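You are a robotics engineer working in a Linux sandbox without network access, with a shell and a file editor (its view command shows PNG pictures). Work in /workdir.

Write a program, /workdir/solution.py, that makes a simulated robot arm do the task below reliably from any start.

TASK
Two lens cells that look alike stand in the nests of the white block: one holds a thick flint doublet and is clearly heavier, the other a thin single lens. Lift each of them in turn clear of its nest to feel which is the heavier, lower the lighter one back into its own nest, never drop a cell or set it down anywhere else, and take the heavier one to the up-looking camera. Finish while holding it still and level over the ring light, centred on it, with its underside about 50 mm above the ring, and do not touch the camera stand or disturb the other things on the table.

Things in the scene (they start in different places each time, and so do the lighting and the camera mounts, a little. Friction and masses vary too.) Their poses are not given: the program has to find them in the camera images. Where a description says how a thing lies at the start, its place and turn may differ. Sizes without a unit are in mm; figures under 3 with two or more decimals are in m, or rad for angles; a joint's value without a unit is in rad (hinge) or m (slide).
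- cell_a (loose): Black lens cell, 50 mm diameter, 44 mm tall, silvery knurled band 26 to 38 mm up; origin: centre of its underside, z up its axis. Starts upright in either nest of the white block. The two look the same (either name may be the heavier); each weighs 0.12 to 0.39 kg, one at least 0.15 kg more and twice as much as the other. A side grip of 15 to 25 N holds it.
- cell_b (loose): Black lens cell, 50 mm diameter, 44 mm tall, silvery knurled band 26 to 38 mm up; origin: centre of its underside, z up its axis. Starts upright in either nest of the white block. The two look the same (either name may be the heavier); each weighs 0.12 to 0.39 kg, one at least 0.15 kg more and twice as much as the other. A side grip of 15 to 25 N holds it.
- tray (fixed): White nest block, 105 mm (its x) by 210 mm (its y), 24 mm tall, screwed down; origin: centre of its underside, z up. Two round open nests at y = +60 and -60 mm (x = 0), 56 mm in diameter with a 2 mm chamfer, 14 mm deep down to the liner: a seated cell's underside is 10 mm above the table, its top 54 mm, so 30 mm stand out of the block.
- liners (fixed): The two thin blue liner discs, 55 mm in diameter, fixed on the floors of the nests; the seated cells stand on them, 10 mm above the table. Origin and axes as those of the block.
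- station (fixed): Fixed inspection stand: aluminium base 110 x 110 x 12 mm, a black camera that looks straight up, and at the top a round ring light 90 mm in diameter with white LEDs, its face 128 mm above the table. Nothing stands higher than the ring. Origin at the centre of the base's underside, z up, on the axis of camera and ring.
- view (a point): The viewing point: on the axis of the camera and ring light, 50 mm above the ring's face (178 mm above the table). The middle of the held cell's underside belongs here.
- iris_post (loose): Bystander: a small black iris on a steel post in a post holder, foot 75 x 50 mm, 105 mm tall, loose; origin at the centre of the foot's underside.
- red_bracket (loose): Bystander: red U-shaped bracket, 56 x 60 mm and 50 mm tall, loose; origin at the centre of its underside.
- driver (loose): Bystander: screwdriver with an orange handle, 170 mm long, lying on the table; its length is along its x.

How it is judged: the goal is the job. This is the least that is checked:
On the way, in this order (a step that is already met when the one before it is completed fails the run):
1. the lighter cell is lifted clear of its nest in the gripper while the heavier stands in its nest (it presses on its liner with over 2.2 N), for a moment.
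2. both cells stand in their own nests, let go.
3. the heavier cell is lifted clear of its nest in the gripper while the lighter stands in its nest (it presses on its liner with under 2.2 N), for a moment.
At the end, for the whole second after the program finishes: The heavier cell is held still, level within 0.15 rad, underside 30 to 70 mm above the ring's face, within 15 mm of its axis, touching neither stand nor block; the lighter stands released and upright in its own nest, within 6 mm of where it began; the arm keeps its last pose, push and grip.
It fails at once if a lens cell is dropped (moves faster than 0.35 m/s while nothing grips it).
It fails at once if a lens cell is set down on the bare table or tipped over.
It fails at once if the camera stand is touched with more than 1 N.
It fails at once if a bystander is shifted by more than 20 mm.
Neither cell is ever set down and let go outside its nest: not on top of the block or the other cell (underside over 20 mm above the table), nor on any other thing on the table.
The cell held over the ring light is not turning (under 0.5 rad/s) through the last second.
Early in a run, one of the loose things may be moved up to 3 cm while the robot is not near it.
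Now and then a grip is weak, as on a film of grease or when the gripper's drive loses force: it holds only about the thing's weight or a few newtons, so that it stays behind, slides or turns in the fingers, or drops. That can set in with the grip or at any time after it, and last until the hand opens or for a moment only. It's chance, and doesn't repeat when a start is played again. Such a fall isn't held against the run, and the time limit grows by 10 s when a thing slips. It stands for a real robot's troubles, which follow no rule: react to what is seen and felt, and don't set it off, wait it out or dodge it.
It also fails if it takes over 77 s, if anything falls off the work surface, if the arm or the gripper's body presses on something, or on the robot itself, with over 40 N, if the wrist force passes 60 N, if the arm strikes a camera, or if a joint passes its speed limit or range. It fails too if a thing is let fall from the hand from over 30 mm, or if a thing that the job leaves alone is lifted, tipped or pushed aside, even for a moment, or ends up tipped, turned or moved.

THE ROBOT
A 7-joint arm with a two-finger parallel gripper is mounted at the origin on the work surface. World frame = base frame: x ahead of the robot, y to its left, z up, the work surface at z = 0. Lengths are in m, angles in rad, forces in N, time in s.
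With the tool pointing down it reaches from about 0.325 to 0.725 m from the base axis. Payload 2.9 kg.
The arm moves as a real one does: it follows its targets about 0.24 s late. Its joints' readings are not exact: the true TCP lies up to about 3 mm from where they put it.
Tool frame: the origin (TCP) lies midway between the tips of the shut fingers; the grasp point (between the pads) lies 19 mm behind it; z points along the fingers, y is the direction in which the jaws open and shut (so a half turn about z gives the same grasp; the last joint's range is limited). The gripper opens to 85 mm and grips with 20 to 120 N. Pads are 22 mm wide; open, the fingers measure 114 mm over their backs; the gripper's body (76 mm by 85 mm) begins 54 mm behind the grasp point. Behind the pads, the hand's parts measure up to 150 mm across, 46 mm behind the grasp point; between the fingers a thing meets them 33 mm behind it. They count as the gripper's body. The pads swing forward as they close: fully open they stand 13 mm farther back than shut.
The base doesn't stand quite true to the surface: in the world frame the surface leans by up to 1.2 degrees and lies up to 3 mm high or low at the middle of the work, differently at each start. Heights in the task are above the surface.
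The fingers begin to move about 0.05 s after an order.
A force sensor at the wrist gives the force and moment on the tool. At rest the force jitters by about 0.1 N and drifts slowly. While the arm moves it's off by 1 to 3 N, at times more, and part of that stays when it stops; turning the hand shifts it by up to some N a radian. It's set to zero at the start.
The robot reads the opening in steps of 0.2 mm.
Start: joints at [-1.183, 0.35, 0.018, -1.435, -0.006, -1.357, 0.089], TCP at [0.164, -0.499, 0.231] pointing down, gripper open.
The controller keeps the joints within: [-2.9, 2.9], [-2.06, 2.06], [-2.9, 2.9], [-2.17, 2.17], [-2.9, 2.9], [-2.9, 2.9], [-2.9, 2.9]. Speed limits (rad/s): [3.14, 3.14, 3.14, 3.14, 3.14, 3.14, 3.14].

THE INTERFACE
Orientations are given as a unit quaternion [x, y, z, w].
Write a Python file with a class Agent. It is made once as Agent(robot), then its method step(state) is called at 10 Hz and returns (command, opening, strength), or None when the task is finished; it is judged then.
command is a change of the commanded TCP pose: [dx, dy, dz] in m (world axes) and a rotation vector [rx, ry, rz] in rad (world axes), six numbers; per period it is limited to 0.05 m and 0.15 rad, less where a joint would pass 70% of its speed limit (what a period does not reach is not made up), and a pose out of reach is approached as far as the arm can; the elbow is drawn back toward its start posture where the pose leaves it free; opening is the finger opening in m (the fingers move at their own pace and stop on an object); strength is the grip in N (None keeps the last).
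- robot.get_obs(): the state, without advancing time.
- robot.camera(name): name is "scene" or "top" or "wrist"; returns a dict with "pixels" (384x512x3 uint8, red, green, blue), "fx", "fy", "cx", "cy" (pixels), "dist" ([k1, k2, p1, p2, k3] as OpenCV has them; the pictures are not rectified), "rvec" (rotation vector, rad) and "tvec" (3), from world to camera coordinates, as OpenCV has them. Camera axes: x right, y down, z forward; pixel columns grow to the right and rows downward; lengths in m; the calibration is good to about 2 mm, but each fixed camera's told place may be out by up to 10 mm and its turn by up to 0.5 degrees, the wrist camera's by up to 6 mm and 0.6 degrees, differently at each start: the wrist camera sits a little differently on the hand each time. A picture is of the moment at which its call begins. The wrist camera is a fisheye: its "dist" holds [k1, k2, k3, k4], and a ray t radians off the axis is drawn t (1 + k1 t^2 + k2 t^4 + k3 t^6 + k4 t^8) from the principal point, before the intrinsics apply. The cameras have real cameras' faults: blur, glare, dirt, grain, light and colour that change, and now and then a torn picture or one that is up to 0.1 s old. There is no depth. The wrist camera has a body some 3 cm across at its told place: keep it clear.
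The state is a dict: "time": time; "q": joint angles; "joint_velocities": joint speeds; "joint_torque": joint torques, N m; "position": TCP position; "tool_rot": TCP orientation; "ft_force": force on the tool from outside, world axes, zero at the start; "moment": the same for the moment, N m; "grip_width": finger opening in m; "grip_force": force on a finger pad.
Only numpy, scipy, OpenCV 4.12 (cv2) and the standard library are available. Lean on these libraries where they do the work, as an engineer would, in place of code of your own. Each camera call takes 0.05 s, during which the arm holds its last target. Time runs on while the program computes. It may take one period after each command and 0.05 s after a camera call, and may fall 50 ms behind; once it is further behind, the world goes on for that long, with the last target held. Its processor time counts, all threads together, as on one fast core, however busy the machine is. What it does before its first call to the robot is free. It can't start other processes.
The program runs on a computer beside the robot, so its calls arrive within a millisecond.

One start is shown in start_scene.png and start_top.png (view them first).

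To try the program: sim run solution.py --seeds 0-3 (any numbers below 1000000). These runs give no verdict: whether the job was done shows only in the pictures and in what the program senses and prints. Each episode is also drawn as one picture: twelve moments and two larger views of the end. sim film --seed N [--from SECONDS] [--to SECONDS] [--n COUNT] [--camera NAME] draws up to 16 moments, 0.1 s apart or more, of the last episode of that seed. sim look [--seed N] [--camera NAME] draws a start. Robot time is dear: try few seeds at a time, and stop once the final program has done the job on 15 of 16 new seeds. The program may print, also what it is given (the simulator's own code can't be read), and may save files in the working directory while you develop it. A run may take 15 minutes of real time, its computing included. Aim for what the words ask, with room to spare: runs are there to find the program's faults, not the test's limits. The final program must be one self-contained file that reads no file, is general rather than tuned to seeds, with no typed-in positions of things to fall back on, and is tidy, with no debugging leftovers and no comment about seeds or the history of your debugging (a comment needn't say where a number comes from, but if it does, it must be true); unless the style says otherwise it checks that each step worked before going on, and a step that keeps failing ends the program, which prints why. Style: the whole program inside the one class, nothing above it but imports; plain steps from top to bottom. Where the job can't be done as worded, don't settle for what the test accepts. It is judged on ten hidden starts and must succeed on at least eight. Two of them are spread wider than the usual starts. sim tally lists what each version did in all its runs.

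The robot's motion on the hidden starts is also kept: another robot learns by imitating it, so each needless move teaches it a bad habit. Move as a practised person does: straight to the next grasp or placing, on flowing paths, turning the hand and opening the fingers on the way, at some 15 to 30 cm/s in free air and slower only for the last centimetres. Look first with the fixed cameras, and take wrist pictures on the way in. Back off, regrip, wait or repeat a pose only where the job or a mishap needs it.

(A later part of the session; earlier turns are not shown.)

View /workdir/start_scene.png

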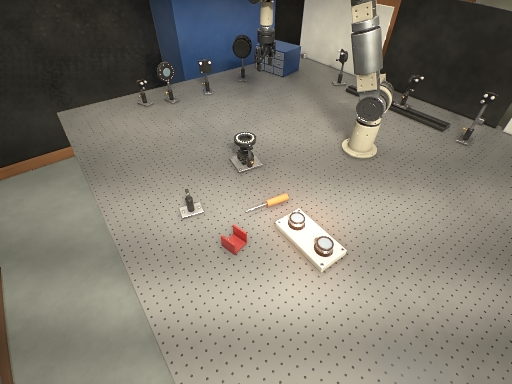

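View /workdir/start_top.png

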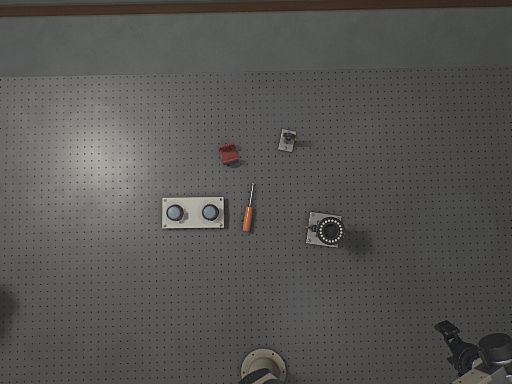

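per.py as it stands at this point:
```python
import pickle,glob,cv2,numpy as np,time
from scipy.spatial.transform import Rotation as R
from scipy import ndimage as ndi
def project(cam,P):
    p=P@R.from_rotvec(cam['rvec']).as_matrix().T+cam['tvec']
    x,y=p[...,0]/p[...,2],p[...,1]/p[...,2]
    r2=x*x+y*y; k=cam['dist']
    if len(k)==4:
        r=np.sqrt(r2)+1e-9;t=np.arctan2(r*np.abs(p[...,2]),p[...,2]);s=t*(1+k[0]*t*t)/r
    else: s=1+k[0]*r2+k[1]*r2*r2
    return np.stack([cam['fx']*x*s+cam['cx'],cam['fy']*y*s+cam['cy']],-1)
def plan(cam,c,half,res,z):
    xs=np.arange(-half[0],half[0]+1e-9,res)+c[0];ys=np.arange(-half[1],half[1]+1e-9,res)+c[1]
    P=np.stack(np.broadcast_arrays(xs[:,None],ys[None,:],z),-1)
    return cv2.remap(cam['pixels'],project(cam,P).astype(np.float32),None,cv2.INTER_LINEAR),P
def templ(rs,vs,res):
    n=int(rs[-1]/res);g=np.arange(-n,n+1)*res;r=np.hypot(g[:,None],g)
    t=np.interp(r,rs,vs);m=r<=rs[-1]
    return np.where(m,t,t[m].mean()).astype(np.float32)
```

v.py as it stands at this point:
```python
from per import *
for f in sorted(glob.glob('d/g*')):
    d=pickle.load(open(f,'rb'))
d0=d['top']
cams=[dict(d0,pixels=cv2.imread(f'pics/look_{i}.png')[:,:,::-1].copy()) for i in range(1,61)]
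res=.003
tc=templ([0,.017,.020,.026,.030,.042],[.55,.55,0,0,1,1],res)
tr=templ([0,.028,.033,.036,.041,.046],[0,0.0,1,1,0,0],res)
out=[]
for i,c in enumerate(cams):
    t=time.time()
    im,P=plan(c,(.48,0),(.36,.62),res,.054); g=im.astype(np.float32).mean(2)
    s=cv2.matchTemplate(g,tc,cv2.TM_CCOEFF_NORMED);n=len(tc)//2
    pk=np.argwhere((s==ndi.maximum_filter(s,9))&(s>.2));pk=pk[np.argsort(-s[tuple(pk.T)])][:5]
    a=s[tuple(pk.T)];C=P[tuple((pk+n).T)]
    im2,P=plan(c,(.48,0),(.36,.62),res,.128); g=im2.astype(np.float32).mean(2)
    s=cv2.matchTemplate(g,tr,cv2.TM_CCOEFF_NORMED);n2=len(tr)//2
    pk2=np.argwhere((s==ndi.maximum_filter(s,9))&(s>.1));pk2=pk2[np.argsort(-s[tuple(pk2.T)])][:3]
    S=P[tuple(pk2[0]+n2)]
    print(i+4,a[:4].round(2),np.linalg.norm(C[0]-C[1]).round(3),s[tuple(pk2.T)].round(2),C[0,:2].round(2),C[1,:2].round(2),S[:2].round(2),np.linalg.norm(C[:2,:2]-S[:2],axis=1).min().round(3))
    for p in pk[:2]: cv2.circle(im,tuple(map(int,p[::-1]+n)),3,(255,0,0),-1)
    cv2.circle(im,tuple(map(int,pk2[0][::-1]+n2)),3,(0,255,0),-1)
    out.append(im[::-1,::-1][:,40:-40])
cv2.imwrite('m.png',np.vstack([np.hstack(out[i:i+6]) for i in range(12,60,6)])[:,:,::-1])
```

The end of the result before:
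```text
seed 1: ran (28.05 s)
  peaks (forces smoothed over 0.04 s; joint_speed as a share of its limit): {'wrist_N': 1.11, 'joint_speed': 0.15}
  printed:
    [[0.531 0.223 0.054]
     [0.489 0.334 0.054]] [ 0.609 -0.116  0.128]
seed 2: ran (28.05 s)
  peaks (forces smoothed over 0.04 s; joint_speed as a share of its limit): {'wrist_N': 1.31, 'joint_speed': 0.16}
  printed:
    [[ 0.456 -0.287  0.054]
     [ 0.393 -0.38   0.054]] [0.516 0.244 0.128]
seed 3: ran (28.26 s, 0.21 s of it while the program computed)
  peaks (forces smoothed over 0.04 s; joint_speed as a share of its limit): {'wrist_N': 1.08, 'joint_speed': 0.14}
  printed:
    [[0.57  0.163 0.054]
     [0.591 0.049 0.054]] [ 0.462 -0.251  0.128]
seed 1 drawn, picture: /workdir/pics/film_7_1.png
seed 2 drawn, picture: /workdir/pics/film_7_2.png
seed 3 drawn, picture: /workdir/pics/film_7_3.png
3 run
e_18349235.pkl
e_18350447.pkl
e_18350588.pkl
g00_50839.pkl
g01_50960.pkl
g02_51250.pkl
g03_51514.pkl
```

```bash
cd /workdir; cat > v.py <<'E'
from per import *
np.set_printoptions(precision=4,suppress=True,linewidth=200)
rows=[]
for f in sorted(glob.glob('d/e_*')):
    log,pics=pickle.load(open(f,'rb'))
    w=[p for p in pics if p['name']=='wrist']
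    print(len(w))
    rows.append(np.vstack([np.hstack([w[i]['pixels'] for i in ii]) for ii in [[27,41,53,-1]]]))
cv2.imwrite('m.png',np.vstack(rows)[:,:,::-1])
for l in log: print('%.2f'%l['time'],l['position'],l['cmd']-l['position'] if l['cmd'] is not None else '',l['ft_force'].round(2),l['moment'].round(3),round(l['grip_width'],4))
E
python3 v.py; python3 -c "import matplotlib"
```

View /workdir/m.png

```text
75
75
75
0.00 [ 0.1636 -0.4994  0.231 ]  [0. 0. 0.] [ 0.002 -0.005  0.001] 0.0854
0.30 [ 0.1636 -0.4994  0.2311] [ 0.0011  0.0024 -0.0002] [ 0.03  0.08 -0.09] [ 0.007 -0.011  0.005] 0.085
0.45 [ 0.1643 -0.4991  0.2323] [ 0.004   0.009  -0.0017] [-0.27  0.16 -0.14] [-0.001  0.001 -0.001] 0.085
0.60 [ 0.1671 -0.4952  0.2329] [ 0.0068  0.016  -0.0028] [ 0.07 -0.08  0.01] [-0.017  0.006 -0.001] 0.085
0.75 [ 0.1704 -0.4863  0.2317] [ 0.0111  0.022  -0.0022] [ 0.2   0.13 -0.98] [-0.018  0.007  0.002] 0.085
0.90 [ 0.1755 -0.474   0.2309] [ 0.0153  0.0281 -0.0022] [-0.12  0.01  0.1 ] [-0.023  0.009  0.006] 0.085
1.05 [ 0.1846 -0.4579  0.23  ] [ 0.0172  0.0337 -0.0022] [-0.53 -0.39  0.87] [-0.019 -0.007  0.004] 0.085
1.20 [ 0.1949 -0.4386  0.2292] [ 0.0194  0.0388 -0.0025] [ 0.31 -0.1  -0.29] [-0.016 -0.018  0.005] 0.085
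1.35 [ 0.2064 -0.4162  0.2283] [ 0.0216  0.0435 -0.0028] [ 0.22 -0.08  0.51] [-0.011 -0.013  0.002] 0.085
1.50 [ 0.2189 -0.3909  0.2274] [ 0.024   0.0476 -0.0031] [ 0.29  0.02 -0.21] [-0.006 -0.017  0.002] 0.085
1.65 [ 0.2331 -0.3631  0.2264] [ 0.0257  0.051  -0.0034] [-0.17  1.7  -0.38] [ 0.01  -0.019  0.009] 0.085
1.80 [ 0.247  -0.3343  0.2253] [ 0.0286  0.0551 -0.0037] [-0.45  0.98  1.19] [-0.011 -0.01   0.007] 0.085
1.95 [ 0.2616 -0.3042  0.2241] [ 0.0313  0.0591 -0.004 ] [ 1.63  0.98 -0.53] [-0.005 -0.015  0.01 ] 0.085
2.10 [ 0.2784 -0.272   0.2228] [ 0.0324  0.062  -0.0042] [ 0.35  0.51 -0.2 ] [-0.012 -0.01   0.005] 0.085
2.25 [ 0.2959 -0.2383  0.2213] [ 0.033   0.0641 -0.0043] [ 1.98  1.1  -0.67] [ 0.014 -0.013  0.014] 0.085
2.40 [ 0.3144 -0.2033  0.2198] [ 0.0329  0.0651 -0.0043] [ 0.92 -0.14  1.3 ] [ 0.01  -0.008  0.013] 0.085
2.55 [ 0.3331 -0.1673  0.2183] [ 0.0325  0.0652 -0.0043] [ 0.32  1.28 -0.85] [ 0.013 -0.002  0.014] 0.085
2.70 [ 0.3518 -0.1313  0.2173] [ 0.0321  0.0649 -0.0049] [ 0.85 -0.28  0.99] [ 0.011 -0.021  0.014] 0.085
2.85 [ 0.3675 -0.0934  0.2147] [ 0.0341  0.0622 -0.0038] [ 0.35  1.29 -0.22] [0.054 0.042 0.014] 0.085
3.00 [ 0.3849 -0.0573  0.2128] [ 0.0341  0.0602 -0.0033] [-0.56  0.79 -0.25] [0.025 0.004 0.012] 0.085
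3.15 [ 0.4023 -0.0234  0.2114] [ 0.0335  0.0591 -0.0033] [0.62 1.38 0.7 ] [0.028 0.006 0.021] 0.085
3.30 [0.4196 0.0097 0.2101] [ 0.032   0.0572 -0.0034] [ 0.32  2.12 -0.63] [0.037 0.007 0.022] 0.085
3.45 [0.437  0.0423 0.2088] [ 0.0295  0.054  -0.0034] [0.24 1.71 0.91] [0.032 0.001 0.026] 0.085
3.60 [0.4525 0.0729 0.2076] [ 0.0278  0.0504 -0.0033] [ 0.16  1.4  -1.35] [0.032 0.011 0.025] 0.085
3.75 [0.4669 0.1017 0.2065] [ 0.0258  0.0462 -0.0033] [ 1.75  1.83 -0.04] [0.03  0.009 0.022] 0.085
3.90 [0.4802 0.1282 0.2054] [ 0.0236  0.0413 -0.0031] [-0.62  1.74 -0.58] [0.025 0.006 0.026] 0.085
4.05 [0.4922 0.1521 0.2045] [ 0.021   0.0358 -0.003 ] [0.46 2.54 0.29] [ 0.03  -0.001  0.019] 0.085
4.20 [0.5027 0.1731 0.2036] [ 0.0181  0.0297 -0.0028] [-0.11  1.23  0.01] [0.023 0.015 0.024] 0.085
4.35 [0.5121 0.1909 0.2028] [ 0.0143  0.0229 -0.0024] [0.72 1.51 0.53] [0.033 0.008 0.023] 0.085
4.50 [0.52   0.2057 0.2018] [ 0.0098  0.015  -0.0017] [0.33 2.07 0.5 ] [ 0.022 -0.01   0.022] 0.085
4.65 [0.5255 0.2159 0.2009] [ 0.0055  0.0071 -0.0009] [0.81 1.35 0.21] [ 0.027 -0.009  0.027] 0.085
4.80 [0.529  0.2204 0.2004] [ 0.002   0.0026 -0.0036] [0.27 1.85 0.33] [ 0.027 -0.006  0.031] 0.085
4.95 [0.5304 0.2212 0.1987] [ 0.0006  0.0018 -0.0107] [0.04 1.41 0.2 ] [ 0.021 -0.009  0.02 ] 0.085
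5.10 [0.5321 0.2222 0.1945] [-0.0011  0.0008 -0.0194] [0.06 1.94 0.1 ] [0.019 0.008 0.023] 0.085
5.25 [0.5329 0.2235 0.1852] [-0.0019 -0.0005 -0.0257] [ 0.05  2.14 -0.69] [0.009 0.005 0.032] 0.085
5.40 [0.532  0.2236 0.1709] [-0.001  -0.0006 -0.0284] [-0.19  1.2  -0.3 ] [ 0.01  -0.002  0.019] 0.085
5.55 [0.5315 0.2236 0.1549] [-0.0005 -0.0006 -0.0294] [0.76 1.39 0.51] [0.01  0.006 0.026] 0.085
5.70 [0.5313 0.2236 0.1381] [-0.0003 -0.0006 -0.0283] [-0.29  1.38 -0.46] [0.015 0.003 0.026] 0.085
5.85 [0.5312 0.2235 0.1219] [-0.0002 -0.0005 -0.025 ] [ 0.02  1.63 -0.17] [0.009 0.002 0.018] 0.085
6.00 [0.531  0.2236 0.1075] [-0.     -0.0006 -0.0193] [-0.58  0.9   0.23] [0.01  0.007 0.026] 0.085
6.15 [0.5309 0.2236 0.0963] [ 0.0001 -0.0006 -0.0113] [ 0.29  1.85 -0.32] [0.006 0.003 0.028] 0.085
6.25 [0.531  0.2236 0.0913] [ 0.     -0.0006 -0.0063] [0.13 2.1  0.25] [ 0.012 -0.004  0.023] 0.085
6.35 [0.531  0.2235 0.0882] [ 0.     -0.0005 -0.0032] [-0.14  1.62 -0.35] [ 0.012 -0.003  0.025] 0.085
6.45 [0.5307 0.2234 0.0865] [ 0.0003 -0.0004 -0.0015] [ 0.31  1.68 -0.18] [ 0.013 -0.008  0.026] 0.085
6.55 [0.53   0.2231 0.0852] [ 0.001  -0.0001 -0.0002] [0.24 1.98 0.19] [ 0.019 -0.006  0.034] 0.085
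6.65 [0.529  0.2227 0.0841] [0.002  0.0003 0.0009] [0.3  1.52 0.06] [ 0.013 -0.01   0.029] 0.085
6.75 [0.5285 0.2224 0.0837] [0.0025 0.0006 0.0013] [0.22 1.71 0.01] [ 0.017 -0.001  0.028] 0.085
6.85 [0.5295 0.2229 0.0843] [0.0015 0.0001 0.0007] [ 0.23  1.93 -0.12] [ 0.023 -0.005  0.033] 0.085
6.95 [0.5301 0.2231 0.0847] [ 0.0009 -0.0001  0.0003] [0.07 1.84 0.06] [ 0.015 -0.007  0.032] 0.085
7.05 [0.5304 0.2233 0.0849] [ 0.0006 -0.0003  0.0001] [ 0.45  1.66 -0.08] [ 0.017 -0.001  0.021] 0.085
7.15 [0.5307 0.2234 0.085 ] [ 0.0003 -0.0004 -0.    ] [0.22 1.78 0.09] [ 0.023 -0.003  0.025] 0.085
7.30 [0.5308 0.2235 0.0852] [ 0.0002 -0.0005  0.0017] [ 0.13  1.48 -0.17] [0.013 0.    0.027] 0.085
7.40 [0.5312 0.2237 0.0858] [-0.0002 -0.0007  0.0057] [0.08 1.32 0.02] [0.007 0.002 0.031] 0.085
7.50 [0.5315 0.224  0.087 ] [-0.0005 -0.001   0.0105] [0.06 1.53 0.3 ] [ 0.013 -0.003  0.026] 0.085
7.60 [0.5307 0.224  0.0888] [ 0.0003 -0.001   0.0148] [ 0.11  1.63 -0.17] [0.008 0.001 0.027] 0.085
7.70 [0.53   0.2247 0.0927] [ 0.001  -0.0017  0.0154] [ 0.02  1.21 -0.05] [ 0.004 -0.001  0.022] 0.085
7.80 [0.5299 0.2265 0.099 ] [ 0.0011 -0.0035  0.011 ] [-0.39  1.72  0.99] [0.036 0.    0.025] 0.085
7.90 [0.5304 0.2256 0.1041] [ 0.0006 -0.0026  0.0059] [0.07 1.47 0.3 ] [ 0.003 -0.008  0.029] 0.085
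8.00 [0.5307 0.2246 0.1072] [ 0.0003 -0.0016  0.0028] [0.09 1.73 0.42] [ 0.01  -0.004  0.029] 0.085
8.10 [0.5308 0.2242 0.1088] [ 0.0002 -0.0012  0.0012] [-0.02  1.72  0.27] [ 0.012 -0.005  0.026] 0.085
8.20 [0.5308 0.2239 0.1095] [ 0.0002 -0.0009  0.0005] [ 0.29  1.95 -0.09] [ 0.018 -0.009  0.026] 0.085
8.30 [0.5309 0.2237 0.11  ] [ 0.0001 -0.0007 -0.    ] [0.01 1.83 0.22] [ 0.013 -0.008  0.022] 0.085
8.40 [0.531  0.2237 0.1105] [ 0.     -0.0007 -0.0005] [0.28 1.63 0.14] [0.01  0.    0.036] 0.085
8.50 [0.5311 0.2236 0.111 ] [-0.0001 -0.0006 -0.001 ] [ 0.23  1.68 -0.01] [ 0.016 -0.     0.022] 0.085
8.60 [0.5312 0.2236 0.1114] [-0.0002 -0.0006 -0.0014] [-0.01  1.88 -0.1 ] [0.013 0.004 0.025] 0.085
8.70 [0.5312 0.2237 0.1118] [-0.0002 -0.0007 -0.0018] [ 0.06  1.66 -0.08] [0.012 0.003 0.028] 0.085
8.80 [0.5313 0.2237 0.1122] [-0.0003 -0.0007 -0.0022] [ 0.09  1.66 -0.08] [ 0.013 -0.001  0.025] 0.085
8.90 [0.5314 0.2237 0.1125] [-0.0004 -0.0007 -0.0025] [-0.02  1.63 -0.03] [ 0.014 -0.001  0.024] 0.085
9.00 [0.5313 0.2237 0.1123] [-0.0003 -0.0007 -0.0023] [ 0.03  1.59 -0.08] [ 0.013 -0.001  0.032] 0.085
9.10 [0.5312 0.2236 0.1115] [-0.0002 -0.0006 -0.0033] [0.13 1.51 0.01] [ 0.007 -0.011  0.026] 0.085
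9.20 [0.5307 0.2233 0.1103] [ 0.0003 -0.0003 -0.0068] [0.36 1.71 0.41] [ 0.014 -0.005  0.027] 0.085
9.30 [0.5309 0.2234 0.1084] [ 0.0001 -0.0004 -0.0109] [0.4  2.03 0.21] [ 0.009 -0.006  0.032] 0.085
9.40 [0.5326 0.2243 0.1057] [-0.0016 -0.0013 -0.0142] [-0.13  1.81 -0.27] [0.013 0.005 0.026] 0.085
9.50 [0.533  0.2245 0.1008] [-0.002  -0.0015 -0.014 ] [ 0.11  1.65 -0.27] [ 0.011 -0.006  0.027] 0.085
9.60 [0.5322 0.2241 0.095 ] [-0.0012 -0.0011 -0.01  ] [-0.04  2.11  0.25] [ 0.013 -0.009  0.027] 0.085
9.70 [0.5316 0.2239 0.0905] [-0.0006 -0.0009 -0.0055] [0.48 1.59 0.21] [ 0.02  -0.003  0.022] 0.085
9.80 [0.5313 0.2237 0.0879] [-0.0003 -0.0007 -0.0029] [0.03 1.39 0.51] [ 0.013 -0.006  0.024] 0.085
9.90 [0.5312 0.2236 0.0865] [-0.0002 -0.0006 -0.0015] [-0.01  1.56 -0.06] [0.011 0.003 0.024] 0.085
10.00 [0.5311 0.2236 0.0859] [-0.0001 -0.0006 -0.0009] [ 0.14  1.68 -0.1 ] [ 0.01  -0.002  0.021] 0.085
10.10 [0.531  0.2235 0.0855] [ 0.     -0.0005 -0.0005] [ 0.25  1.64 -0.03] [ 0.014 -0.005  0.021] 0.085
10.20 [0.5308 0.2234 0.0852] [ 0.0002 -0.0004 -0.0002] [0.27 1.63 0.26] [0.01  0.    0.028] 0.085
10.30 [0.5305 0.2233 0.085 ] [ 0.0005 -0.0003  0.    ] [0.43 1.45 0.06] [0.017 0.001 0.03 ] 0.085
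10.40 [0.5302 0.2232 0.0847] [ 0.0008 -0.0002  0.0003] [0.31 1.64 0.01] [ 0.013 -0.005  0.025] 0.085
10.50 [0.53   0.223  0.0845] [ 0.001  -0.      0.0005] [0.36 1.64 0.1 ] [ 0.018 -0.008  0.027] 0.085
10.60 [0.5298 0.2229 0.0843] [0.0012 0.0001 0.0007] [0.49 1.66 0.05] [ 0.01  -0.006  0.029] 0.085
10.70 [0.5295 0.2228 0.0841] [0.0015 0.0002 0.0009] [0.27 1.62 0.18] [ 0.013 -0.002  0.021] 0.085
10.80 [0.5293 0.2227 0.084 ] [0.0017 0.0003 0.001 ] [-0.05  1.67 -0.08] [0.002 0.006 0.028] 0.085
10.90 [0.53   0.223  0.0846] [ 0.001  -0.      0.0023] [0.41 1.79 0.24] [ 0.016 -0.01   0.026] 0.085
11.00 [0.5307 0.2234 0.0853] [ 0.0003 -0.0004  0.0062] [0.24 1.39 0.06] [ 0.015 -0.001  0.025] 0.085
11.10 [0.5312 0.2237 0.0864] [-0.0002 -0.0007  0.0111] [0.11 1.67 0.11] [0.016 0.003 0.025] 0.085
11.20 [0.5305 0.2234 0.0881] [ 0.0005 -0.0004  0.0155] [ 0.28  1.81 -0.18] [ 0.017 -0.019  0.029] 0.085
11.30 [0.5304 0.2233 0.0929] [ 0.0006 -0.0003  0.0152] [-0.11  2.07  0.  ] [ 0.012 -0.006  0.026] 0.085
11.40 [0.5308 0.2234 0.0993] [ 0.0002 -0.0004  0.0107] [ 0.59  1.5  -0.52] [ 0.013 -0.006  0.03 ] 0.085
11.50 [0.531  0.2235 0.1044] [-0.     -0.0005  0.0056] [ 0.15  1.46 -0.  ] [ 0.012 -0.009  0.021] 0.085
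11.60 [0.531  0.2235 0.1074] [-0.     -0.0005  0.0026] [-0.14  1.75  0.04] [ 0.012 -0.003  0.025] 0.085
11.70 [0.531  0.2235 0.1088] [ 0.     -0.0005  0.0012] [ 0.03  1.53 -0.27] [ 0.016 -0.006  0.028] 0.085
11.80 [0.5309 0.2235 0.1095] [ 0.0001 -0.0005  0.0005] [ 0.19  1.67 -0.13] [0.01  0.    0.031] 0.085
11.90 [0.5309 0.2235 0.1099] [ 0.0001 -0.0005  0.0001] [0.12 1.65 0.02] [0.006 0.006 0.03 ] 0.085
12.00 [0.5309 0.2235 0.1101] [ 0.0001 -0.0005 -0.0001] [ 0.33  1.35 -0.24] [ 0.015 -0.003  0.023] 0.085
12.10 [0.531  0.2235 0.1102] [ 0.     -0.0005 -0.0002] [ 0.3   1.6  -0.25] [0.014 0.001 0.023] 0.085
12.20 [0.531  0.2235 0.1104] [ 0.     -0.0005 -0.0004] [ 0.21  1.61 -0.13] [ 0.016 -0.001  0.024] 0.085
12.30 [0.531  0.2235 0.1105] [ 0.     -0.0005 -0.0005] [0.23 1.61 0.01] [ 0.01  -0.001  0.023] 0.085
12.40 [0.531  0.2235 0.1106] [-0.     -0.0005 -0.0006] [0.22 1.42 0.04] [ 0.008 -0.002  0.024] 0.085
12.50 [0.531  0.2235 0.1107] [-0.     -0.0005 -0.0007] [0.14 1.58 0.06] [0.012 0.    0.019] 0.085
12.60 [0.5311 0.2236 0.1108] [-0.0001 -0.0006 -0.0008] [0.14 1.58 0.14] [ 0.014 -0.007  0.028] 0.085
12.70 [0.5311 0.2236 0.1109] [-0.0001 -0.0006 -0.0028] [0.13 1.61 0.27] [ 0.018 -0.007  0.027] 0.085
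12.80 [0.531  0.2235 0.1109] [-0.     -0.0005 -0.0074] [0.17 1.61 0.15] [ 0.014 -0.002  0.024] 0.085
12.90 [0.5317 0.2238 0.111 ] [-0.0007 -0.0008 -0.0135] [0.87 1.77 0.19] [ 0.01  -0.004  0.024] 0.085
13.00 [0.5337 0.2248 0.1087] [-0.0027 -0.0018 -0.0172] [0.58 1.23 0.99] [ 0.024 -0.031  0.024] 0.085
13.10 [0.5329 0.2245 0.1024] [-0.0019 -0.0015 -0.0155] [-0.14  2.24  0.19] [0.014 0.004 0.024] 0.085
13.20 [0.5321 0.2241 0.0959] [-0.0011 -0.0011 -0.0109] [0.07 1.73 0.44] [0.007 0.001 0.023] 0.085
13.30 [0.5316 0.2238 0.091 ] [-0.0006 -0.0008 -0.006 ] [0.57 2.12 0.06] [ 0.015 -0.007  0.025] 0.085
13.40 [0.5313 0.2237 0.0881] [-0.0003 -0.0007 -0.0031] [ 0.23  1.47 -0.03] [ 0.013 -0.004  0.024] 0.085
13.50 [0.5312 0.2236 0.0866] [-0.0002 -0.0006 -0.0016] [0.1  1.75 0.15] [ 0.018 -0.005  0.031] 0.085
13.60 [0.5311 0.2236 0.086 ] [-0.0001 -0.0006 -0.001 ] [0.25 1.55 0.07] [ 0.016 -0.001  0.024] 0.085
13.70 [0.5311 0.2236 0.0856] [-0.0001 -0.0006 -0.0006] [ 0.23  1.65 -0.07] [ 0.012 -0.01   0.031] 0.085
13.80 [0.531  0.2235 0.0854] [-0.     -0.0005 -0.0004] [0.31 1.67 0.03] [ 0.009 -0.003  0.034] 0.085
13.90 [0.531  0.2235 0.0853] [ 0.     -0.0005 -0.0003] [0.3  1.77 0.02] [ 0.015 -0.006  0.026] 0.085
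14.00 [0.5309 0.2235 0.0853] [ 0.0001 -0.0005 -0.0003] [0.29 1.72 0.02] [ 0.013 -0.007  0.027] 0.085
14.10 [0.5309 0.2235 0.0852] [ 0.0001 -0.0005 -0.0002] [0.17 1.82 0.05] [ 0.007 -0.002  0.035] 0.085
14.20 [0.5308 0.2234 0.0851] [ 0.0002 -0.0004 -0.0001] [0.32 1.77 0.07] [0.015 0.003 0.031] 0.085
14.30 [0.5307 0.2234 0.0851] [ 0.0003 -0.0004 -0.0001] [0.28 1.75 0.03] [ 0.015 -0.004  0.028] 0.085
14.40 [0.5307 0.2234 0.085 ] [ 0.0003 -0.0004 -0.    ] [0.22 1.77 0.06] [ 0.014 -0.003  0.028] 0.085
14.55 [0.5306 0.2233 0.085 ] [-0.0008  0.0028  0.    ] [ 0.19  1.71 -0.03] [ 0.003 -0.001  0.03 ] 0.085
14.70 [0.5299 0.2249 0.0849] [-0.0033  0.0097  0.0001] [0.55 1.5  0.01] [ 0.007 -0.008  0.028] 0.085
14.85 [0.528  0.2291 0.0846] [-0.0061  0.0179  0.0004] [0.35 1.6  0.58] [ 0.005 -0.006  0.028] 0.085
15.00 [0.5245 0.2368 0.084 ] [-0.0082  0.0253  0.001 ] [0.72 0.89 0.59] [-0.001 -0.014  0.022] 0.085
15.15 [0.5209 0.2496 0.0844] [-0.0109  0.0289  0.0006] [ 0.36  0.9  -0.05] [ 0.001 -0.018  0.022] 0.085
15.30 [0.5149 0.266  0.0848] [-0.0111  0.0289  0.0002] [-0.02  2.09 -0.51] [ 0.004 -0.012  0.024] 0.085
15.45 [0.5077 0.2846 0.085 ] [-0.0096  0.0254 -0.    ] [-0.32  1.39  0.23] [ 0.004 -0.004  0.019] 0.085
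15.60 [0.5    0.3034 0.0851] [-0.0067  0.0191 -0.0001] [-0.75  2.44 -0.25] [0.085 0.038 0.024] 0.085
15.75 [0.4963 0.3145 0.0852] [-0.0061  0.0164 -0.0002] [ 0.16  2.28 -0.87] [ 0.015 -0.001  0.025] 0.085
15.90 [0.4927 0.3245 0.0852] [-0.0037  0.0095 -0.0002] [ 0.13  1.72 -0.62] [0.023 0.012 0.024] 0.085
16.00 [0.4911 0.3289 0.0852] [-0.0021  0.0051 -0.0002] [0.38 1.17 0.19] [ 0.025 -0.001  0.024] 0.085
16.10 [0.4901 0.3317 0.0852] [-0.0011  0.0023 -0.0002] [-0.11  1.32 -0.1 ] [0.019 0.    0.021] 0.085
16.20 [0.4895 0.3331 0.0852] [-0.0005  0.0009 -0.0002] [-0.11  1.67  0.04] [ 0.013 -0.005  0.018] 0.085
16.30 [0.4892 0.334  0.0852] [-0.0002 -0.     -0.0002] [0.19 1.82 0.04] [0.014 0.001 0.02 ] 0.085
16.40 [0.4889 0.3346 0.0852] [ 0.0001 -0.0006 -0.0002] [0.22 1.56 0.02] [ 0.018 -0.004  0.026] 0.085
16.50 [0.4887 0.3351 0.0852] [ 0.0003 -0.0011 -0.0002] [ 0.13  1.46 -0.05] [ 0.014 -0.002  0.019] 0.085
16.60 [0.4887 0.3353 0.0852] [ 0.0003 -0.0013 -0.0002] [ 0.03  1.72 -0.09] [0.022 0.001 0.029] 0.085
16.70 [0.4891 0.3347 0.0853] [-0.0001 -0.0007 -0.0003] [0.1  1.58 0.05] [ 0.01  -0.001  0.021] 0.085
16.80 [0.4893 0.3344 0.0853] [-0.0003 -0.0004 -0.0003] [0.11 1.55 0.02] [ 0.016 -0.001  0.024] 0.085
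16.90 [0.4894 0.3342 0.0854] [-0.0004 -0.0002 -0.0004] [0.52 1.43 0.03] [ 0.003 -0.019  0.029] 0.085
17.05 [0.4892 0.3344 0.0853] [-0.0002 -0.0004 -0.0003] [0.1  1.53 0.06] [ 0.014 -0.001  0.027] 0.0794
17.15 [0.4891 0.3344 0.0853] [-0.0001 -0.0004 -0.0003] [ 0.19  1.64 -0.  ] [ 0.01  -0.007  0.025] 0.0658
17.25 [0.4891 0.3345 0.0853] [-0.0001 -0.0005 -0.0003] [ 0.13  1.62 -0.13] [ 0.017 -0.004  0.023] 0.0513
17.35 [0.489  0.3345 0.0853] [-0.     -0.0005 -0.0003] [ 0.1   1.59 -0.08] [ 0.023 -0.     0.027] 0.05
17.45 [0.489  0.3345 0.0853] [-0.     -0.0005 -0.0003] [0.08 1.67 0.11] [ 0.013 -0.003  0.025] 0.05
17.55 [0.489  0.3345 0.0853] [ 0.     -0.0005 -0.0003] [ 0.13  1.7  -0.09] [0.006 0.004 0.027] 0.05
17.65 [0.4889 0.3344 0.0852] [ 0.0001 -0.0004 -0.0002] [ 0.09  1.61 -0.02] [ 0.015 -0.006  0.026] 0.05
17.75 [0.4889 0.3344 0.0852] [ 0.0001 -0.0004 -0.0002] [0.2  1.59 0.09] [ 0.011 -0.     0.032] 0.05
17.85 [0.4889 0.3344 0.0852] [ 0.0001 -0.0004 -0.0002] [0.18 1.69 0.05] [ 0.014 -0.006  0.03 ] 0.05
17.95 [0.4889 0.3344 0.0852] [ 0.0001 -0.0004 -0.0002] [0.12 1.72 0.04] [ 0.011 -0.001  0.027] 0.05
18.10 [0.4889 0.3345 0.0853] [ 0.0001 -0.0005  0.0016] [0.23 1.66 0.03] [ 0.016 -0.005  0.024] 0.05
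18.20 [0.4889 0.3345 0.0855] [ 0.0001 -0.0005  0.0059] [0.34 1.64 0.15] [ 0.018 -0.005  0.032] 0.05
18.30 [0.4886 0.3343 0.0863] [ 0.0004 -0.0003  0.0112] [ 0.36  1.75 -0.07] [ 0.014 -0.005  0.022] 0.05
18.40 [0.4882 0.3339 0.0879] [0.0008 0.0001 0.0156] [ 0.63  1.46 -0.57] [ 0.008 -0.009  0.027] 0.05
18.50 [0.4883 0.3339 0.093 ] [0.0007 0.0001 0.0151] [-0.16  1.8   0.32] [ 0.024 -0.004  0.023] 0.05
18.60 [0.4888 0.3342 0.0995] [ 0.0002 -0.0002  0.0105] [-0.04  1.67  0.09] [0.014 0.003 0.028] 0.05
18.70 [0.489  0.3343 0.1045] [-0.     -0.0003  0.0055] [0.37 1.29 0.35] [ 0.017 -0.006  0.024] 0.05
18.80 [0.4891 0.3343 0.1075] [-0.0001 -0.0003  0.0025] [0.31 1.65 0.1 ] [0.009 0.001 0.031] 0.05
18.90 [0.489  0.3343 0.1089] [-0.     -0.0003  0.0011] [0.25 1.37 0.23] [ 0.012 -0.003  0.02 ] 0.05
19.00 [0.489  0.3343 0.1096] [ 0.     -0.0003  0.0004] [ 0.22  1.52 -0.1 ] [ 0.006 -0.001  0.024] 0.05
19.10 [0.489  0.3344 0.1099] [ 0.     -0.0004  0.0001] [ 0.28  1.52 -0.1 ] [ 0.01  -0.006  0.021] 0.05
19.20 [0.489  0.3344 0.1101] [ 0.     -0.0004 -0.0001] [ 0.2   1.41 -0.  ] [ 0.013 -0.002  0.016] 0.05
19.30 [0.489  0.3344 0.1101] [ 0.     -0.0004 -0.0001] [ 0.26  1.41 -0.1 ] [ 0.013 -0.002  0.021] 0.05
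19.40 [0.489  0.3345 0.1102] [ 0.     -0.0005 -0.0002] [ 0.39  1.39 -0.09] [0.011 0.    0.021] 0.05
19.50 [0.489  0.3345 0.1102] [ 0.     -0.0005 -0.0002] [0.26 1.46 0.  ] [0.013 0.001 0.023] 0.05
19.60 [0.4888 0.3348 0.1102] [ 0.0002 -0.0008 -0.0002] [0.2  1.44 0.05] [0.017 0.005 0.026] 0.05
19.70 [0.4888 0.3348 0.1102] [ 0.0002 -0.0008 -0.0002] [-0.02  1.37  0.06] [0.018 0.004 0.021] 0.05
19.80 [0.489  0.3345 0.1103] [ 0.     -0.0005 -0.0003] [ 0.32  1.27 -0.04] [ 0.018 -0.003  0.02 ] 0.05
19.90 [0.489  0.3345 0.1103] [ 0.     -0.0005 -0.0021] [ 0.13  1.47 -0.18] [ 0.006 -0.001  0.025] 0.05
20.00 [0.4888 0.3346 0.1103] [ 0.0002 -0.0006 -0.0067] [ 0.11  1.51 -0.1 ] [0.015 0.001 0.025] 0.05
20.10 [0.4895 0.335  0.1103] [-0.0005 -0.001  -0.0128] [-0.    1.79 -0.39] [ 0.015 -0.005  0.024] 0.05
20.20 [0.4914 0.3364 0.1098] [-0.0024 -0.0024 -0.0183] [0.26 2.21 1.35] [ 0.02  -0.017  0.024] 0.05
20.30 [0.4908 0.336  0.1037] [-0.0018 -0.002  -0.0169] [ 0.02  1.53 -0.29] [0.004 0.009 0.025] 0.05
20.40 [0.49   0.3354 0.0969] [-0.001  -0.0014 -0.0119] [-0.08  1.54 -0.38] [0.006 0.002 0.028] 0.05
20.50 [0.4895 0.3349 0.0916] [-0.0005 -0.0009 -0.0066] [ 0.34  1.74 -0.31] [ 0.012 -0.     0.023] 0.05
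20.60 [0.4893 0.3347 0.0884] [-0.0003 -0.0007 -0.0034] [-0.02  1.35 -0.17] [ 0.01  -0.004  0.026] 0.05
20.70 [0.4892 0.3346 0.0868] [-0.0002 -0.0006 -0.0018] [0.42 1.51 0.36] [ 0.017 -0.004  0.028] 0.05
20.80 [0.4892 0.3345 0.0861] [-0.0002 -0.0005 -0.0011] [0.11 1.36 0.16] [ 0.006 -0.002  0.019] 0.05
20.90 [0.4891 0.3345 0.0857] [-0.0001 -0.0005 -0.0007] [0.09 1.21 0.04] [ 0.013 -0.004  0.023] 0.05
21.00 [0.4889 0.3346 0.0854] [ 0.0001 -0.0006 -0.0004] [0.16 1.64 0.16] [0.01  0.    0.027] 0.05
21.10 [0.4889 0.3346 0.0853] [ 0.0001 -0.0006 -0.0003] [0.22 1.51 0.16] [ 0.012 -0.002  0.028] 0.05
21.20 [0.4889 0.3346 0.0853] [ 0.0001 -0.0006 -0.0003] [0.26 1.6  0.11] [ 0.016 -0.002  0.02 ] 0.05
21.30 [0.489  0.3345 0.0853] [ 0.     -0.0005 -0.0003] [0.24 1.55 0.16] [ 0.008 -0.015  0.029] 0.05
21.40 [0.489  0.3345 0.0853] [ 0.     -0.0005 -0.0003] [0.25 1.58 0.14] [ 0.015 -0.009  0.022] 0.05
21.50 [0.489  0.3345 0.0852] [ 0.     -0.0005 -0.0002] [0.15 1.54 0.24] [ 0.012 -0.005  0.019] 0.05
21.60 [0.489  0.3344 0.0852] [ 0.     -0.0004 -0.0002] [0.18 1.52 0.14] [ 0.015 -0.006  0.021] 0.05
21.70 [0.489  0.3344 0.0852] [ 0.     -0.0004  0.003 ] [0.27 1.54 0.32] [ 0.013 -0.01   0.016] 0.0558
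21.80 [0.489  0.3344 0.0852] [ 0.     -0.0004  0.0117] [0.25 1.58 0.25] [ 0.009 -0.009  0.021] 0.0701
21.90 [0.4871 0.333  0.0853] [0.0019 0.001  0.0246] [-0.64  1.01 -0.34] [ 0.012 -0.002  0.027] 0.0833
22.00 [0.4863 0.3324 0.0916] [0.0027 0.0016 0.0339] [-0.09  1.61 -1.08] [ 0.015 -0.007  0.027] 0.085
22.10 [0.4878 0.3332 0.105 ] [0.0012 0.0008 0.0375] [ 0.52  2.25 -0.07] [ 0.027 -0.014  0.027] 0.085
22.20 [0.4885 0.3339 0.1205] [0.0005 0.0001 0.039 ] [0.47 1.68 0.21] [ 0.024 -0.011  0.023] 0.085
22.30 [0.4885 0.3345 0.1362] [ 0.0005 -0.0005  0.0389] [0.89 1.63 0.17] [ 0.021 -0.002  0.026] 0.085
22.40 [0.4885 0.3347 0.1521] [ 0.0005 -0.0007  0.0359] [0.11 2.02 0.06] [ 0.003 -0.003  0.029] 0.085
22.50 [0.4884 0.3349 0.1671] [ 0.0006 -0.0009  0.0297] [-0.48  1.11  0.62] [ 0.018 -0.006  0.026] 0.085
22.60 [0.4883 0.3352 0.1798] [ 0.0007 -0.0012  0.0202] [0.53 2.15 0.81] [ 0.014 -0.004  0.032] 0.085
22.75 [0.4882 0.3354 0.1925] [ 0.0017 -0.0047  0.0075] [0.59 1.46 0.29] [ 0.018 -0.004  0.024] 0.085
22.90 [0.4887 0.3334 0.1974] [ 0.0037 -0.012   0.0026] [0.56 1.86 0.36] [ 0.023 -0.012  0.024] 0.085
23.05 [0.491  0.3294 0.2003] [ 0.0053 -0.0227 -0.0003] [ 0.12  2.1  -0.4 ] [0.025 0.004 0.03 ] 0.085
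23.20 [0.4955 0.317  0.2021] [ 0.0059 -0.0298 -0.0021] [1.21 1.94 0.01] [ 0.023 -0.008  0.03 ] 0.085
23.35 [0.4992 0.3001 0.2012] [ 0.0085 -0.0364 -0.0012] [-0.75  1.34  0.47] [ 0.018 -0.005  0.023] 0.085
23.50 [0.5044 0.2796 0.2008] [ 0.0105 -0.0428 -0.0008] [ 0.53  0.74 -0.71] [ 0.012 -0.011  0.032] 0.085
23.65 [0.5109 0.2554 0.2006] [ 0.012  -0.0482 -0.0006] [-0.94  1.54  0.18] [ 0.005 -0.013  0.027] 0.085
23.80 [0.5182 0.228  0.2005] [ 0.013  -0.0524 -0.0005] [0.79 0.52 0.21] [ 0.004 -0.009  0.024] 0.085
23.95 [0.5262 0.1982 0.2004] [ 0.0138 -0.0555 -0.0004] [0.34 2.32 0.23] [-0.001 -0.015  0.02 ] 0.085
24.10 [0.5347 0.1666 0.2003] [ 0.0143 -0.0576 -0.0003] [-0.19  1.39  0.2 ] [-0.004 -0.009  0.022] 0.085
24.25 [0.5428 0.1335 0.2009] [ 0.0152 -0.0581 -0.0009] [1.22 0.83 1.21] [ 0.002 -0.024  0.024] 0.085
24.40 [0.5497 0.0997 0.2018] [ 0.017  -0.0573 -0.0018] [ 0.22  0.58 -0.34] [-0.005  0.009  0.026] 0.085
24.55 [0.5589 0.0667 0.2021] [ 0.0163 -0.0559 -0.0021] [ 0.41  0.88 -0.44] [0.003 0.007 0.029] 0.085
24.70 [0.5674 0.0346 0.2022] [ 0.0157 -0.0534 -0.0022] [ 0.57  2.24 -0.43] [-0.005 -0.005  0.018] 0.085
24.85 [0.5755 0.0036 0.2023] [ 0.0148 -0.0493 -0.0023] [0.49 1.35 0.65] [ 0.002 -0.002  0.021] 0.085
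25.00 [ 0.5829 -0.026   0.2023] [ 0.0136 -0.0432 -0.0023] [ 1.33  0.58 -0.41] [0.002 0.002 0.016] 0.085
25.15 [ 0.5897 -0.0534  0.2024] [ 0.0121 -0.0352 -0.0024] [1.38 1.65 0.25] [ 0.004 -0.002  0.019] 0.085
25.30 [ 0.596  -0.0771  0.2017] [ 0.0096 -0.0263 -0.0017] [0.77 1.13 0.33] [-0.003 -0.001  0.026] 0.085
25.45 [ 0.6014 -0.093   0.2008] [ 0.0067 -0.0197 -0.0008] [ 0.37  0.06 -0.21] [-0.031 -0.001  0.016] 0.085
25.60 [ 0.6055 -0.1035  0.2002] [ 0.0035 -0.0125 -0.0002] [ 0.55  0.67 -0.  ] [-0.007 -0.012  0.023] 0.085
25.70 [ 0.6072 -0.108   0.2   ] [ 0.0018 -0.008  -0.    ] [ 1.16  0.57 -0.27] [-0.003 -0.014  0.024] 0.085
25.80 [ 0.6081 -0.1116  0.2001] [ 0.0009 -0.0044 -0.0001] [ 0.32  0.94 -0.04] [-0.008 -0.011  0.016] 0.085
25.90 [ 0.6086 -0.1133  0.2002] [ 0.0004 -0.0027 -0.0002] [ 0.68  1.27 -0.04] [ 0.004 -0.008  0.02 ] 0.085
26.00 [ 0.6089 -0.1142  0.2   ] [ 0.0001 -0.0018  0.    ] [0.49 1.12 0.13] [ 0.005 -0.009  0.025] 0.085
26.10 [ 0.6092 -0.1147  0.1997] [-0.0002 -0.0013  0.0003] [0.8  1.01 0.03] [ 0.003 -0.007  0.026] 0.085
26.20 [ 0.6096 -0.1151  0.1994] [-0.0006 -0.0009  0.0006] [ 0.58  1.14 -0.07] [ 0.005 -0.008  0.016] 0.085
26.30 [ 0.6099 -0.1153  0.1992] [-0.0009 -0.0007  0.0008] [ 0.6   0.98 -0.  ] [ 0.007 -0.003  0.019] 0.085
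26.40 [ 0.6103 -0.1155  0.1989] [-0.0013 -0.0005  0.0011] [ 0.56  1.   -0.08] [ 0.013 -0.012  0.024] 0.085
26.50 [ 0.61   -0.1155  0.1988] [-0.001  -0.0005  0.0012] [ 0.64  1.04 -0.32] [ 0.006 -0.009  0.017] 0.085
26.60 [ 0.6095 -0.1155  0.1993] [-0.0005 -0.0005  0.0007] [ 0.53  1.12 -0.13] [ 0.01  -0.009  0.022] 0.085
Traceback (most recent call last):
  File "<string>", line 1, in <module>
    import matplotlib
ModuleNotFoundError: No module named 'matplotlib'
```

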